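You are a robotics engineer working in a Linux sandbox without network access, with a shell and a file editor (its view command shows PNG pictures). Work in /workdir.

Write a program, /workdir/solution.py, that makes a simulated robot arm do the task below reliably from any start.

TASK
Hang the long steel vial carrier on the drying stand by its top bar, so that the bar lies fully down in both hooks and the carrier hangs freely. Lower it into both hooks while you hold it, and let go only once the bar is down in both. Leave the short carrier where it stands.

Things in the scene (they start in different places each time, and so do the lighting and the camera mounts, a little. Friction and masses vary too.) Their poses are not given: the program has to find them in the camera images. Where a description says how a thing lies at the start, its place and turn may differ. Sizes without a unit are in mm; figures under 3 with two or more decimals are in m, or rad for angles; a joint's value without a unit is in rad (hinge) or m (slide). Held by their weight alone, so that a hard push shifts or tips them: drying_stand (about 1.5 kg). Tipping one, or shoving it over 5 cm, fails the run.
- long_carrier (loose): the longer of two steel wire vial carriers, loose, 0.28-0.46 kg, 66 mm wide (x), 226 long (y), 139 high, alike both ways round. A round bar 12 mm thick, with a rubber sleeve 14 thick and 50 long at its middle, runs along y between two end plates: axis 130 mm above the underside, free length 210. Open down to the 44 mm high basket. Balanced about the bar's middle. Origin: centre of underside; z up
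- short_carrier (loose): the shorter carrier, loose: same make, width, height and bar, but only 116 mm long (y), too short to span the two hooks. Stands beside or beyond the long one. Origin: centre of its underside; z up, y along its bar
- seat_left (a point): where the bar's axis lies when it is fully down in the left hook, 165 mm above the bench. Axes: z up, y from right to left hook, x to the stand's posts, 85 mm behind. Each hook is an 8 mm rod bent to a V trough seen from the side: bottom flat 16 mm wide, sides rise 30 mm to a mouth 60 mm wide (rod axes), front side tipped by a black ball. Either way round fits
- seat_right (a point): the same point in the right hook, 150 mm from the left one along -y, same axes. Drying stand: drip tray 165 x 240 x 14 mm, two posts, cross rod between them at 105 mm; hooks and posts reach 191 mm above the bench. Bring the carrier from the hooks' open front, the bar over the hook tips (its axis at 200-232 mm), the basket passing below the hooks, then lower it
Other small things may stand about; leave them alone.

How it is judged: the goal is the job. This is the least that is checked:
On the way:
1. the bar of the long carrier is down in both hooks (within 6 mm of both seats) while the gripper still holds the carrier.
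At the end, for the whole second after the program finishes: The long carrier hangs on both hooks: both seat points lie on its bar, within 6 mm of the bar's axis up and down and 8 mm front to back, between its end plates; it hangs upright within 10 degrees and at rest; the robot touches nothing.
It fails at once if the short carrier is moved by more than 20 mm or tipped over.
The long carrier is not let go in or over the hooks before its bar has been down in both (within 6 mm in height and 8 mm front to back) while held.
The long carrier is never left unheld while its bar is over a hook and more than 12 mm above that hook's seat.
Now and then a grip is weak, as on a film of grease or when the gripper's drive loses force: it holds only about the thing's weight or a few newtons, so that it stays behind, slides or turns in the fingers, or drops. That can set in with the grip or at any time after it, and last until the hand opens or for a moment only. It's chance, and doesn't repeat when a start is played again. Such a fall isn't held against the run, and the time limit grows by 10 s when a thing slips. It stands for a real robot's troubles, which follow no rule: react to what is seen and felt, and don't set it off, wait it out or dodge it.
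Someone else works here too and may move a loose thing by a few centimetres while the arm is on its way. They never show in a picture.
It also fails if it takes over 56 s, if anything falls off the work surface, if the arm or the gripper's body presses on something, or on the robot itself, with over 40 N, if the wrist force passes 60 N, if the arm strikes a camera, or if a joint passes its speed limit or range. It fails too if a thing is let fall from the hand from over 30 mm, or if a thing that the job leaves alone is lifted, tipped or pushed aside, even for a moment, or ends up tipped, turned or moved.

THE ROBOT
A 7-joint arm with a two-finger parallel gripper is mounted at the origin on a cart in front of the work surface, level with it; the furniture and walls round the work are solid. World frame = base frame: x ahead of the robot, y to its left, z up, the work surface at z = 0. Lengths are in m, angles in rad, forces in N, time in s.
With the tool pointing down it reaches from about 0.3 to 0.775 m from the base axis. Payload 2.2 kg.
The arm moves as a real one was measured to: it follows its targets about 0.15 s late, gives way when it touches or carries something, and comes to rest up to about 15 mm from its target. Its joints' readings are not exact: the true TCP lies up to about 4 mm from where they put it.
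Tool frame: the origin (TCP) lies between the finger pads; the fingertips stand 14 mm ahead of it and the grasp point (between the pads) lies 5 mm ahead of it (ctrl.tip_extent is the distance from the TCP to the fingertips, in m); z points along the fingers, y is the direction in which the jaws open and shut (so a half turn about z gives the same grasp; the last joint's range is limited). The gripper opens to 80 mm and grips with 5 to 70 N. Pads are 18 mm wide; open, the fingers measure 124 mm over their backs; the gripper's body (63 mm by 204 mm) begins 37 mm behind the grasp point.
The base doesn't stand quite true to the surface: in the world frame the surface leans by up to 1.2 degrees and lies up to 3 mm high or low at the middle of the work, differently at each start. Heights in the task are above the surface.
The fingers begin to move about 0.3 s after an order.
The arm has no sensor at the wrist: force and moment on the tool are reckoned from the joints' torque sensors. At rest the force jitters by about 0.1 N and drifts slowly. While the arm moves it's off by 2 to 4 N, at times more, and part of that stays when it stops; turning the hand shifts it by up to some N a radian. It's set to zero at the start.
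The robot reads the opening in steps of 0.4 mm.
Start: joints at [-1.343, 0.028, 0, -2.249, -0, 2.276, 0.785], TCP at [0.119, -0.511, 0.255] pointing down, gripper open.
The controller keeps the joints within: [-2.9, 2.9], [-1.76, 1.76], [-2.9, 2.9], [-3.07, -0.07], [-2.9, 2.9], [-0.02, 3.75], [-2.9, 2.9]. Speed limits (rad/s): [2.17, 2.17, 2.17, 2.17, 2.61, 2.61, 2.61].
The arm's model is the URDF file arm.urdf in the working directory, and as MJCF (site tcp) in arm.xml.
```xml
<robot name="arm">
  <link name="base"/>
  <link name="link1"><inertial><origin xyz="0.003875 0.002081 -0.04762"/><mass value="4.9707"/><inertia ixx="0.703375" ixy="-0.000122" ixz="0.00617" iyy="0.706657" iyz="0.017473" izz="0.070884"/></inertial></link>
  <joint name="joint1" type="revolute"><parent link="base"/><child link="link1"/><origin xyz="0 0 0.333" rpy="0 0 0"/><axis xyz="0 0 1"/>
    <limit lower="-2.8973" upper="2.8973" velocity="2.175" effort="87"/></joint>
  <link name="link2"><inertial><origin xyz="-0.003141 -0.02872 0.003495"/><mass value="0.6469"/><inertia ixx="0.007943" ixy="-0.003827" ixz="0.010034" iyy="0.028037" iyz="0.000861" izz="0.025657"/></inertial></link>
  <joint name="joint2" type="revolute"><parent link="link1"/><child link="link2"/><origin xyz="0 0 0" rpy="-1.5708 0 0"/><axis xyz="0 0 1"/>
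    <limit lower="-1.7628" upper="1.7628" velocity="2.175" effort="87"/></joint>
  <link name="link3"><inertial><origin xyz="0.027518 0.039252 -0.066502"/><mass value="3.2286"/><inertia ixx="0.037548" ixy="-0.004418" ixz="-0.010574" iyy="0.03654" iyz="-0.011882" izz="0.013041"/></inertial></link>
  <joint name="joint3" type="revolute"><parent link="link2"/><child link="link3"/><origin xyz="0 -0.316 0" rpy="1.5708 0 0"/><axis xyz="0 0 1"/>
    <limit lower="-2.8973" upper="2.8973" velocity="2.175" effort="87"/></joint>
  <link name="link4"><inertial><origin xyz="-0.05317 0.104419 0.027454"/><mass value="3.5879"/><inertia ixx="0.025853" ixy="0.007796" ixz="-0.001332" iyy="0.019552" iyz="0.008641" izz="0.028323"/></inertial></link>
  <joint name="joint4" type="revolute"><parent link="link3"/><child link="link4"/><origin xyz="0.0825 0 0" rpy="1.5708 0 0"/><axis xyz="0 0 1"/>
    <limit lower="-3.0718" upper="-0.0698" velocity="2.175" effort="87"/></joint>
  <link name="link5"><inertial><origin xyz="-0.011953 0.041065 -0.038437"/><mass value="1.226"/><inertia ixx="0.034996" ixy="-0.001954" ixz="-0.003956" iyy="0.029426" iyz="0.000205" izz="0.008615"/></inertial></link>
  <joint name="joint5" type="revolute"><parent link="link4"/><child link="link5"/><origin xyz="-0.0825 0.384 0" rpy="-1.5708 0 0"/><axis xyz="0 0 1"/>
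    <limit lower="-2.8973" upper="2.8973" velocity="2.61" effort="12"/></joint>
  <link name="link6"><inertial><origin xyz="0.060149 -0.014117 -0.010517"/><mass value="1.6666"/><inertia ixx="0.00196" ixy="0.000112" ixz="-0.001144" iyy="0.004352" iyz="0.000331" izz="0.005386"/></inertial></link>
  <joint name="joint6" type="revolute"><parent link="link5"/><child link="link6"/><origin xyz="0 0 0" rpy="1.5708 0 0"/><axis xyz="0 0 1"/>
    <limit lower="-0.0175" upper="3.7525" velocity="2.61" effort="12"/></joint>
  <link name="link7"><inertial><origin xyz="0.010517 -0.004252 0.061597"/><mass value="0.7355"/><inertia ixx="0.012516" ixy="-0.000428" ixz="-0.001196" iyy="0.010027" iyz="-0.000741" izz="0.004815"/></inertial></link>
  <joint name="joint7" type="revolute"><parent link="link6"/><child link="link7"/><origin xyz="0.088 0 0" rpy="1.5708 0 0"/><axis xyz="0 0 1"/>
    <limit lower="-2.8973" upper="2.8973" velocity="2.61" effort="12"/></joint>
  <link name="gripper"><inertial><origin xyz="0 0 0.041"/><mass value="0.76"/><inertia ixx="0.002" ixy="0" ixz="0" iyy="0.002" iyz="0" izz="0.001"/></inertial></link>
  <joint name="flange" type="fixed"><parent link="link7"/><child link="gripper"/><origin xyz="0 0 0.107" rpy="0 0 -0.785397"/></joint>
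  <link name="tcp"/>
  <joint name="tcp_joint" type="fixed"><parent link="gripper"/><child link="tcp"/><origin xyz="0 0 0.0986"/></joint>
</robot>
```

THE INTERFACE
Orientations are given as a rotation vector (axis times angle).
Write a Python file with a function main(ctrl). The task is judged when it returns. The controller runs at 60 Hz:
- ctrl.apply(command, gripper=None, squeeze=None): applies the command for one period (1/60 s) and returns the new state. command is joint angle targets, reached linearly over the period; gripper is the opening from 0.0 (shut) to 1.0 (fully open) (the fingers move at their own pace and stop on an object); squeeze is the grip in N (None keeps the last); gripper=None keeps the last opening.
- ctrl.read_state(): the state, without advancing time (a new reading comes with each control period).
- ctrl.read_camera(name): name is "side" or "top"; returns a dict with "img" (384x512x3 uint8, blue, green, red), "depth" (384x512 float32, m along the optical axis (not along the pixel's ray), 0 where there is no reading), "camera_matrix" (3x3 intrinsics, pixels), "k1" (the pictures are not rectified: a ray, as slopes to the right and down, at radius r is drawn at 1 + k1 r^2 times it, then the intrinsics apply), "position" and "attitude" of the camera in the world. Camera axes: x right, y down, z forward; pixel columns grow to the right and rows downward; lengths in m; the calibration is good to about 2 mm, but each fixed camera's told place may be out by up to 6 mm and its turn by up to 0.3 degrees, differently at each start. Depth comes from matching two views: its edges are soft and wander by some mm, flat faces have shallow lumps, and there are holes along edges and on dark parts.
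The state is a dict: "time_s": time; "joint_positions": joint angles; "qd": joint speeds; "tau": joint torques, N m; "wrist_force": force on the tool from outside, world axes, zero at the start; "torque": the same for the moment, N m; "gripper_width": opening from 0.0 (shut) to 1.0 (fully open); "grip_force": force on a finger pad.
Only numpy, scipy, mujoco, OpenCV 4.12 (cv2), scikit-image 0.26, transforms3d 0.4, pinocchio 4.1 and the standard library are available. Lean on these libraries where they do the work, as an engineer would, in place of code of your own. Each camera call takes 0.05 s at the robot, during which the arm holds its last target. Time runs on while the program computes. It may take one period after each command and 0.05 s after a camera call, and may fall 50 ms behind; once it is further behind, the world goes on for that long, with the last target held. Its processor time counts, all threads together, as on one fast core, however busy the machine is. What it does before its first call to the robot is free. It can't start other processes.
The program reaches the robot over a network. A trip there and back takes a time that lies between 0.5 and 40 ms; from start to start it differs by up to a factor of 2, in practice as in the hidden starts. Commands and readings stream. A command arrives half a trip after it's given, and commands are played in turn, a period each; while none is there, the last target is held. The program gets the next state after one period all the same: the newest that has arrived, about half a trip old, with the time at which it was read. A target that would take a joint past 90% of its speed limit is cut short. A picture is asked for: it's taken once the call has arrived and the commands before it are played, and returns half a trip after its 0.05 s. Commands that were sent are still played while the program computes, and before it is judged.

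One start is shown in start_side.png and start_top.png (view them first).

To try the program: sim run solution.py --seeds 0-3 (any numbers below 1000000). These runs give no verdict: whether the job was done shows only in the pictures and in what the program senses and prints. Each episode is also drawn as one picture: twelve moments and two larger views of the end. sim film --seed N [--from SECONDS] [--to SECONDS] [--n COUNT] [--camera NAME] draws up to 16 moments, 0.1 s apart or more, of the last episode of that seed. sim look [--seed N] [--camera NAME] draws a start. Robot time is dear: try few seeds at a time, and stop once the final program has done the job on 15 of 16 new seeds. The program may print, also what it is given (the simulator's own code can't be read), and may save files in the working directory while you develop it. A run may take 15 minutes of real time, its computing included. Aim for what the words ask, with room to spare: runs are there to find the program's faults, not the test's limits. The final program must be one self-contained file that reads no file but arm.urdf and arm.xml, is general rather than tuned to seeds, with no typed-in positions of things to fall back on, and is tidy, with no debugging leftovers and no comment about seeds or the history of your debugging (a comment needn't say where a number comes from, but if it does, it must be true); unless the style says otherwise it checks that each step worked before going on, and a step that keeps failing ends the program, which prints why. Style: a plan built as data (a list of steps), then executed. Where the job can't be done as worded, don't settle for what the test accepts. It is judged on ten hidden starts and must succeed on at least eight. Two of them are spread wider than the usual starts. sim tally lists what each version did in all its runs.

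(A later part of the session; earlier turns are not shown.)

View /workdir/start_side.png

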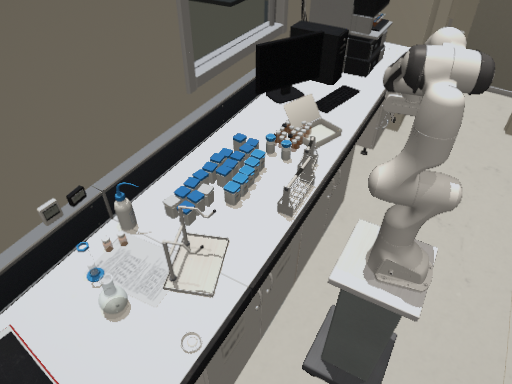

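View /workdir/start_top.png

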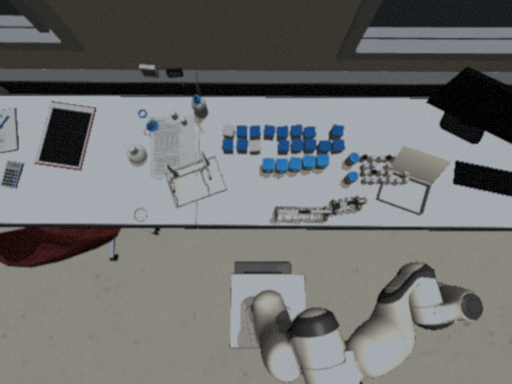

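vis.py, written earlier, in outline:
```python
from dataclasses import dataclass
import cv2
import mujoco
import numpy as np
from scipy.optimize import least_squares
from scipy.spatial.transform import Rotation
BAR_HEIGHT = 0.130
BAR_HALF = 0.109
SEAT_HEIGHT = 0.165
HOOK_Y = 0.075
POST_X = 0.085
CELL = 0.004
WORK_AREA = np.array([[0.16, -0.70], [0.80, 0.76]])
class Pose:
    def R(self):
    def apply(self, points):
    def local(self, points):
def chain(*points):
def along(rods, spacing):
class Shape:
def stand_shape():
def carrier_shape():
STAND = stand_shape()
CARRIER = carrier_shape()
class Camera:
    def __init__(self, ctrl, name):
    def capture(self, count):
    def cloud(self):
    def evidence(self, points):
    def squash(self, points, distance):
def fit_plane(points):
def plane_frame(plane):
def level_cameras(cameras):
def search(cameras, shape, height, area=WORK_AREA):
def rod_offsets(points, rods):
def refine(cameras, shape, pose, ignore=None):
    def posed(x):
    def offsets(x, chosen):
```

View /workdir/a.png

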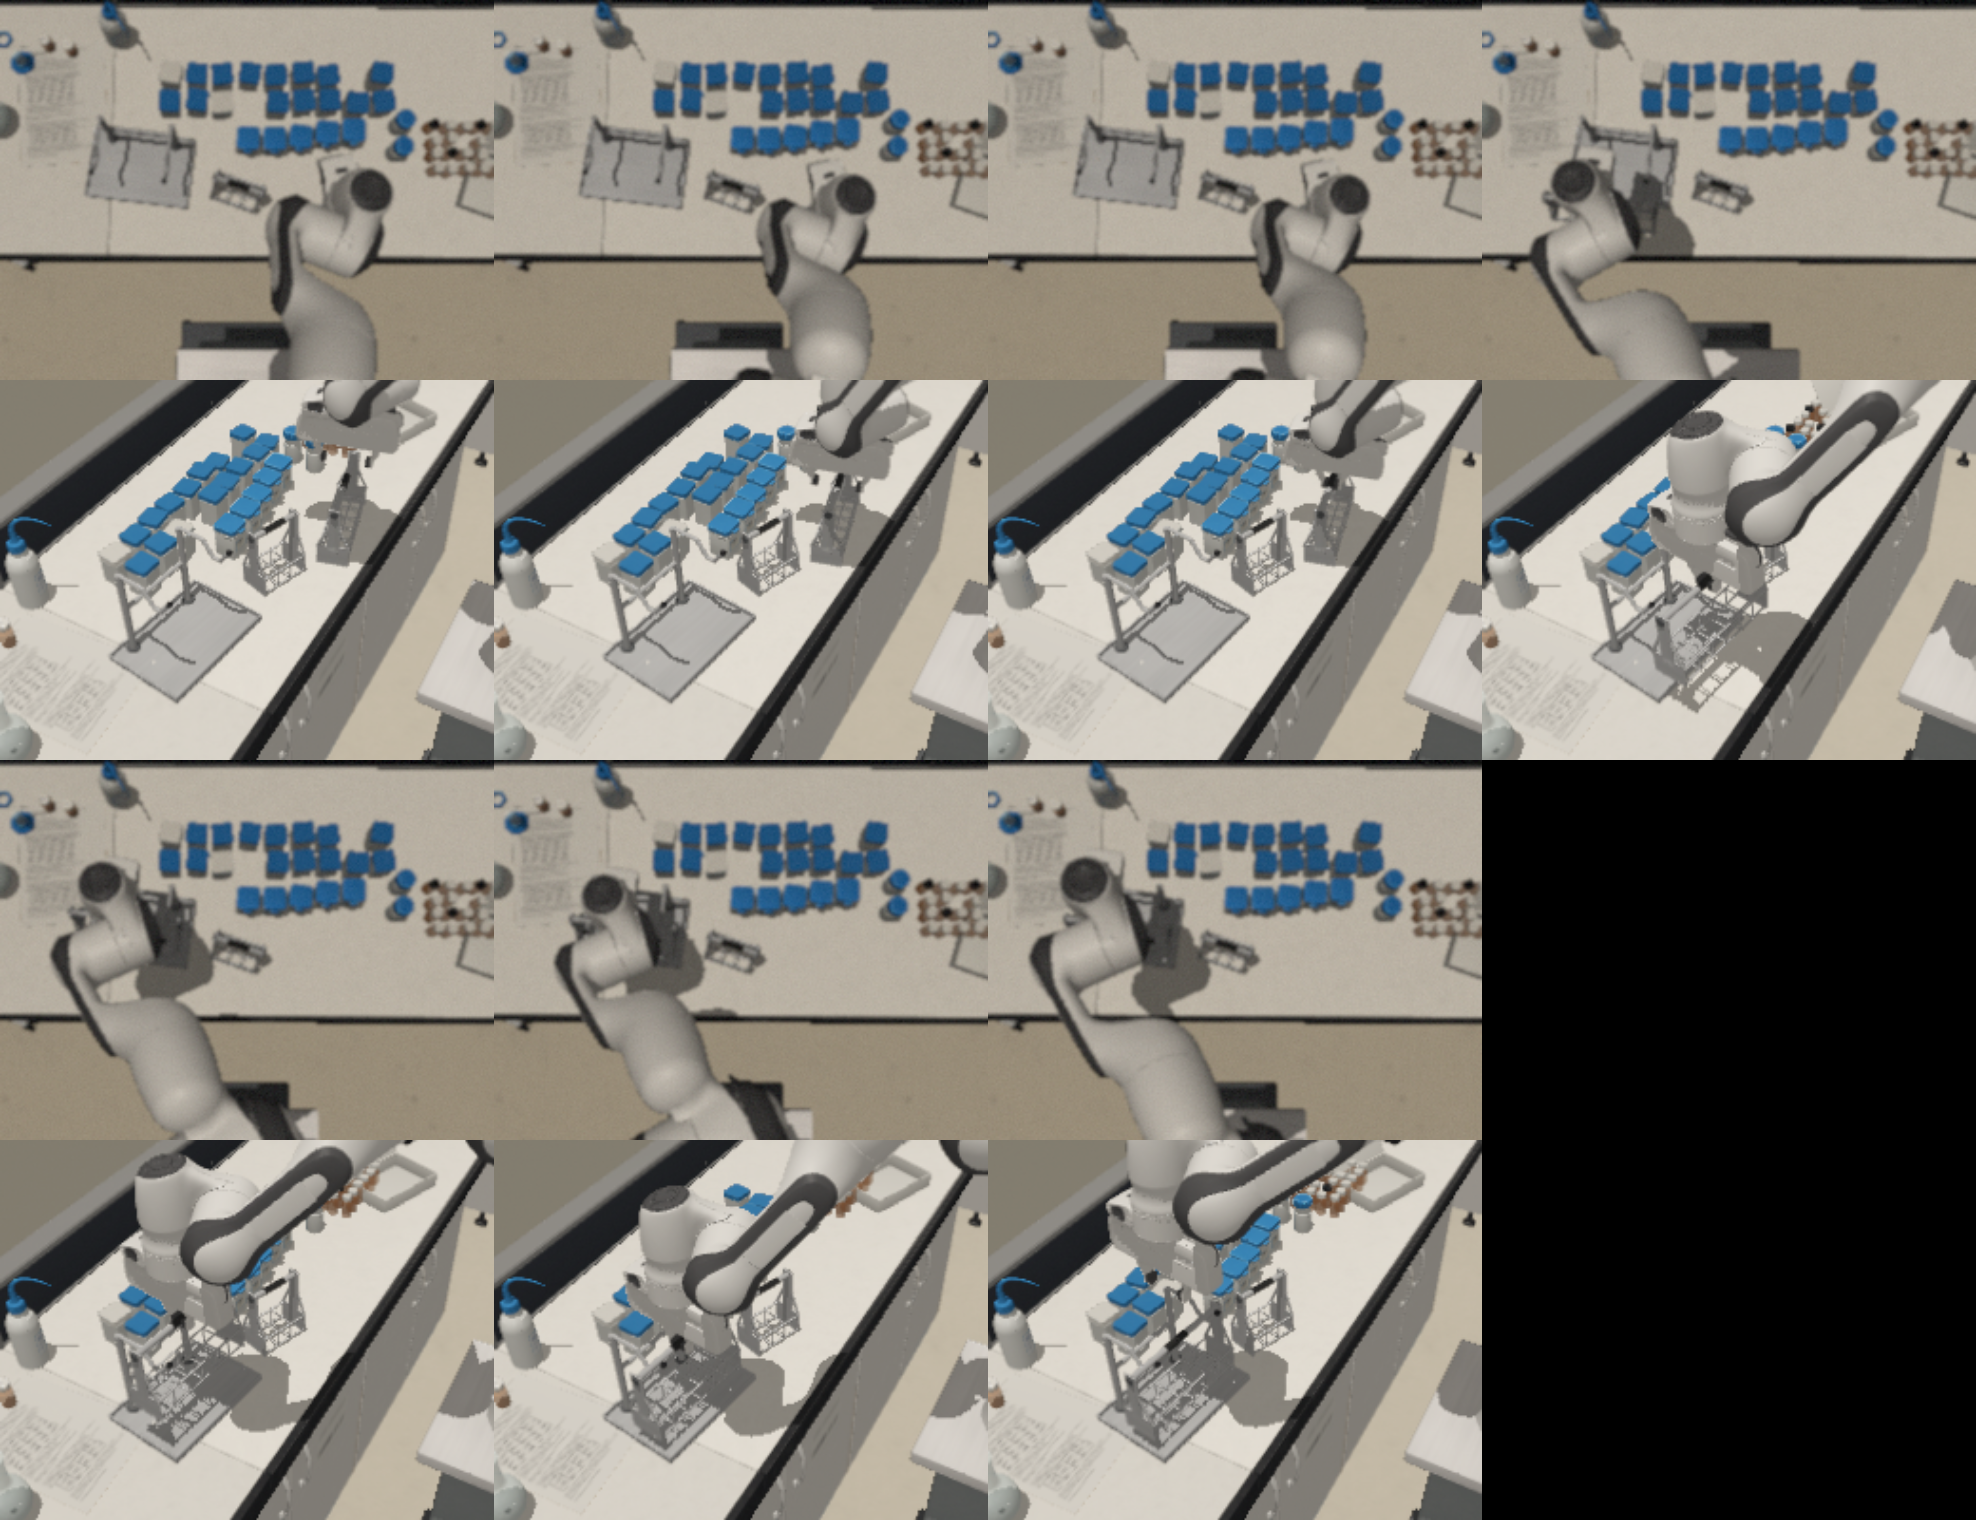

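View /workdir/pics/film_17_0.png

```bash
cd /workdir; cp data/trial.pkl data/trial0.pkl; cat > id.py <<'E'
import pickle,numpy as np
from vis import *
np.set_printoptions(precision=3,suppress=True,linewidth=200,legacy='1.25')
L,pics,cp,S,C=pickle.load(open('data/trial0.pkl','rb'))
c=np.array([l['q']+l['trim'] for l in L]);q=np.array([l['joint_positions'] for l in L]);v=np.array([l['qd'] for l in L]);a=np.gradient(v,axis=0)*60
for j in range(7):
    r=[]
    for d in range(8):
        e=np.roll(c[:,j],d)-q[:,j];m=abs(v[:,j])>.01;m[:10]=0
        A=np.c_[v[:,j],np.sign(v[:,j]),a[:,j],np.ones(len(v))][m];x=np.linalg.lstsq(A,e[m],rcond=None)[0];r.append((round(np.std(A@x-e[m]),4),d,x))
    print(j,min(r,key=lambda x:x[0]))
class K:
    def __init__(s,d):s.d=d;s.i=0
    def read_camera(s,n):s.i+=1;return s.d[n][s.i%3]
S=Pose(*S);C=Pose(*C)
for t,d in pics.items():
    cam=Camera(K(d),'side');cam.R,cam.p=cp[1]
    g={'front':Pose(S.apply((-.09,0,.051)),S.yaw),'over':Pose(S.apply((0,0,.051)),S.yaw),'seated':S,'end':S}.get(t,C)
    ig=lambda P:(abs(g.local(P)[:,1])<.03)|(g.local(P)[:,2]>.025)
    for k in range(3):
        cam.capture(1);a=refine([cam],CARRIER,g,ig);b=refine([cam],STAND,S,ig)
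        print(t,g.local(a.p)[:2]*1e3,np.degrees(a.yaw-g.yaw).round(1),match([cam],CARRIER,a),'stand',S.local(b.p)[:2]*1e3,np.degrees(b.yaw-S.yaw).round(1))
E
python3 id.py
```

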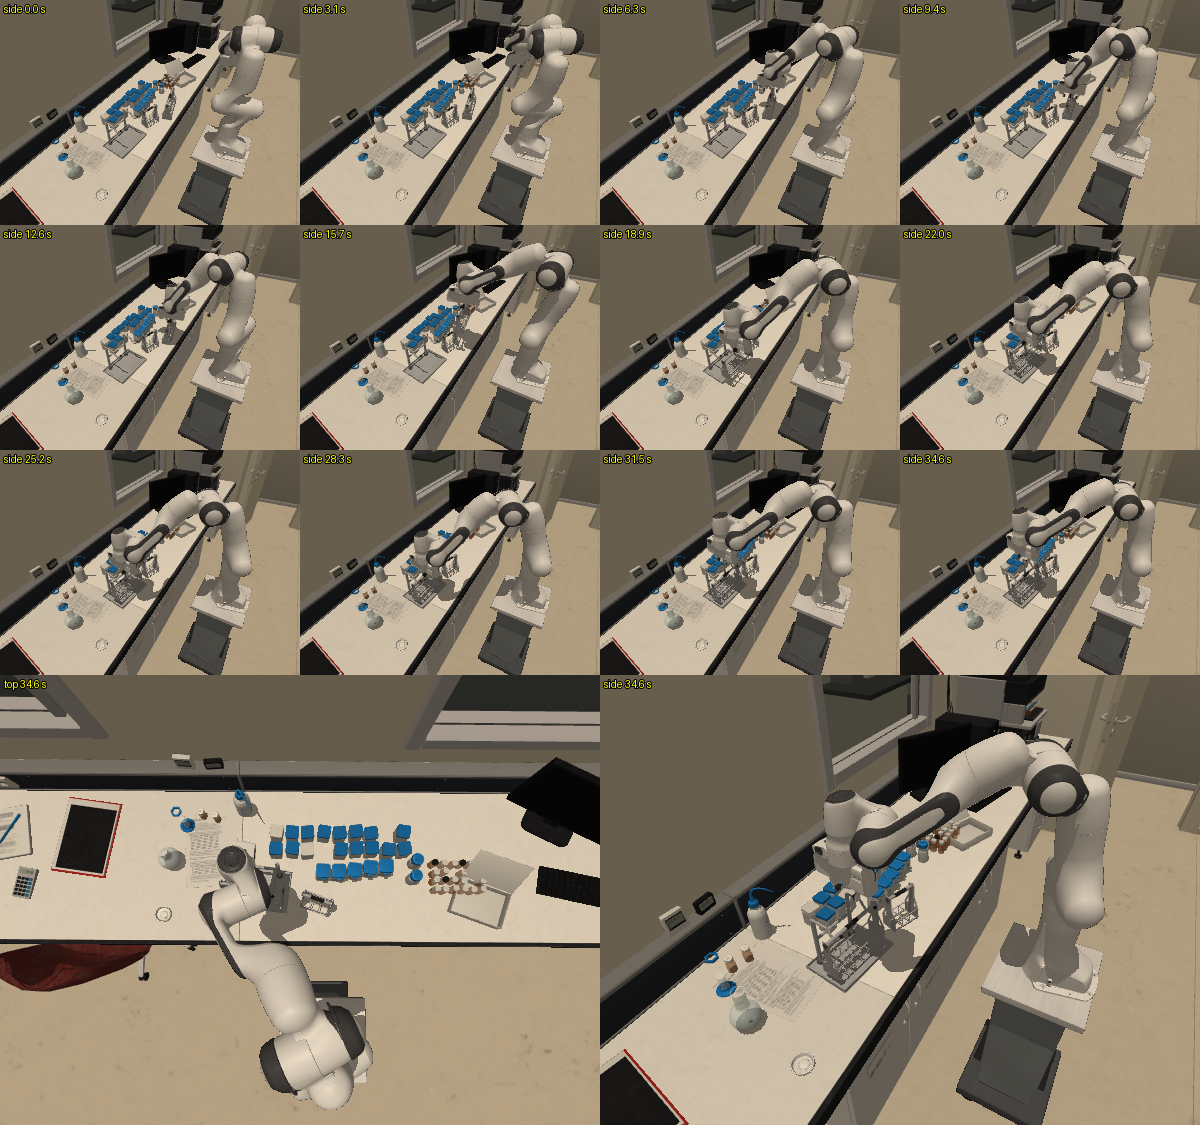

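```text
0 (0.0038, 0, array([0.151, 0.014, 0.01 , 0.004]))
1 (0.0091, 4, array([ 0.105,  0.013,  0.015, -0.01 ]))
2 (0.0106, 7, array([ 0.261, -0.   ,  0.013, -0.01 ]))
3 (0.0109, 3, array([ 0.165,  0.012,  0.007, -0.001]))
4 (0.0062, 7, array([0.163, 0.015, 0.003, 0.001]))
5 (0.006, 7, array([ 0.058,  0.03 ,  0.003, -0.006]))
6 (0.0123, 5, array([ 0.129,  0.016,  0.001, -0.008]))
hover [-1.518 -1.1  ] 0.4 [(0.86, -0.58)] stand [-2.733  0.652] -0.0
hover [-3.213  0.734] -0.9 [(0.88, -0.6)] stand [-3.867 -0.139] 0.5
hover [-3.396  1.072] -0.6 [(0.81, -0.64)] stand [-2.376  0.322] 0.3
around [-2.608  7.462] -0.1 [(0.6, -0.53)] stand [-2.653  2.882] -1.9
around [-4.481  6.073] -0.4 [(0.42, -0.51)] stand [-4.128  0.085] 0.8
around [-2.859  1.451] -0.1 [(0.51, -0.44)] stand [-2.646  2.615] -0.5
closed [1.54  2.994] -0.4 [(0.55, -0.28)] stand [-1.    0.49] -0.6
closed [5.036 7.388] 2.9 [(0.48, -0.35)] stand [-2.275  2.164] -0.7
closed [3.67  2.197] 2.4 [(0.53, -0.32)] stand [-2.768  0.89 ] 0.4
front [ 2.982 -1.944] 3.5 [(0.52, -0.4)] stand [-3.736  0.588] 0.2
front [ 0.439 -3.169] 1.3 [(0.45, -0.28)] stand [-3.046 -0.757] 0.5
front [ 3.538 -2.573] 4.6 [(0.46, -0.34)] stand [-5.27   2.801] 0.1
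over [-7.976  0.653] -4.5 [(0.48, -0.35)] stand [-2.963 -1.476] 1.3
over [-7.94   2.646] -4.4 [(0.58, -0.34)] stand [-3.314 -0.637] 0.8
over [-4.283  3.049] -2.9 [(0.41, -0.33)] stand [-0.38  -0.452] 0.3
seated [-8.716  0.836] -1.0 [(0.52, -0.25)] stand [-1.127 -0.118] -1.5
seated [-6.254  1.577] 1.2 [(0.48, -0.28)] stand [-2.349  0.181] -1.5
seated [-8.392  2.38 ] 0.6 [(0.48, -0.29)] stand [-2.31   1.158] -2.4
end [-5.461  1.433] 2.0 [(0.82, -0.67)] stand [-0.312 -1.788] -0.1
end [-6.555  2.27 ] 1.2 [(0.81, -0.56)] stand [-0.278 -1.457] 0.2
end [-7.053  1.646] 1.4 [(0.78, -0.53)] stand [-1.784 -0.145] -0.6
```

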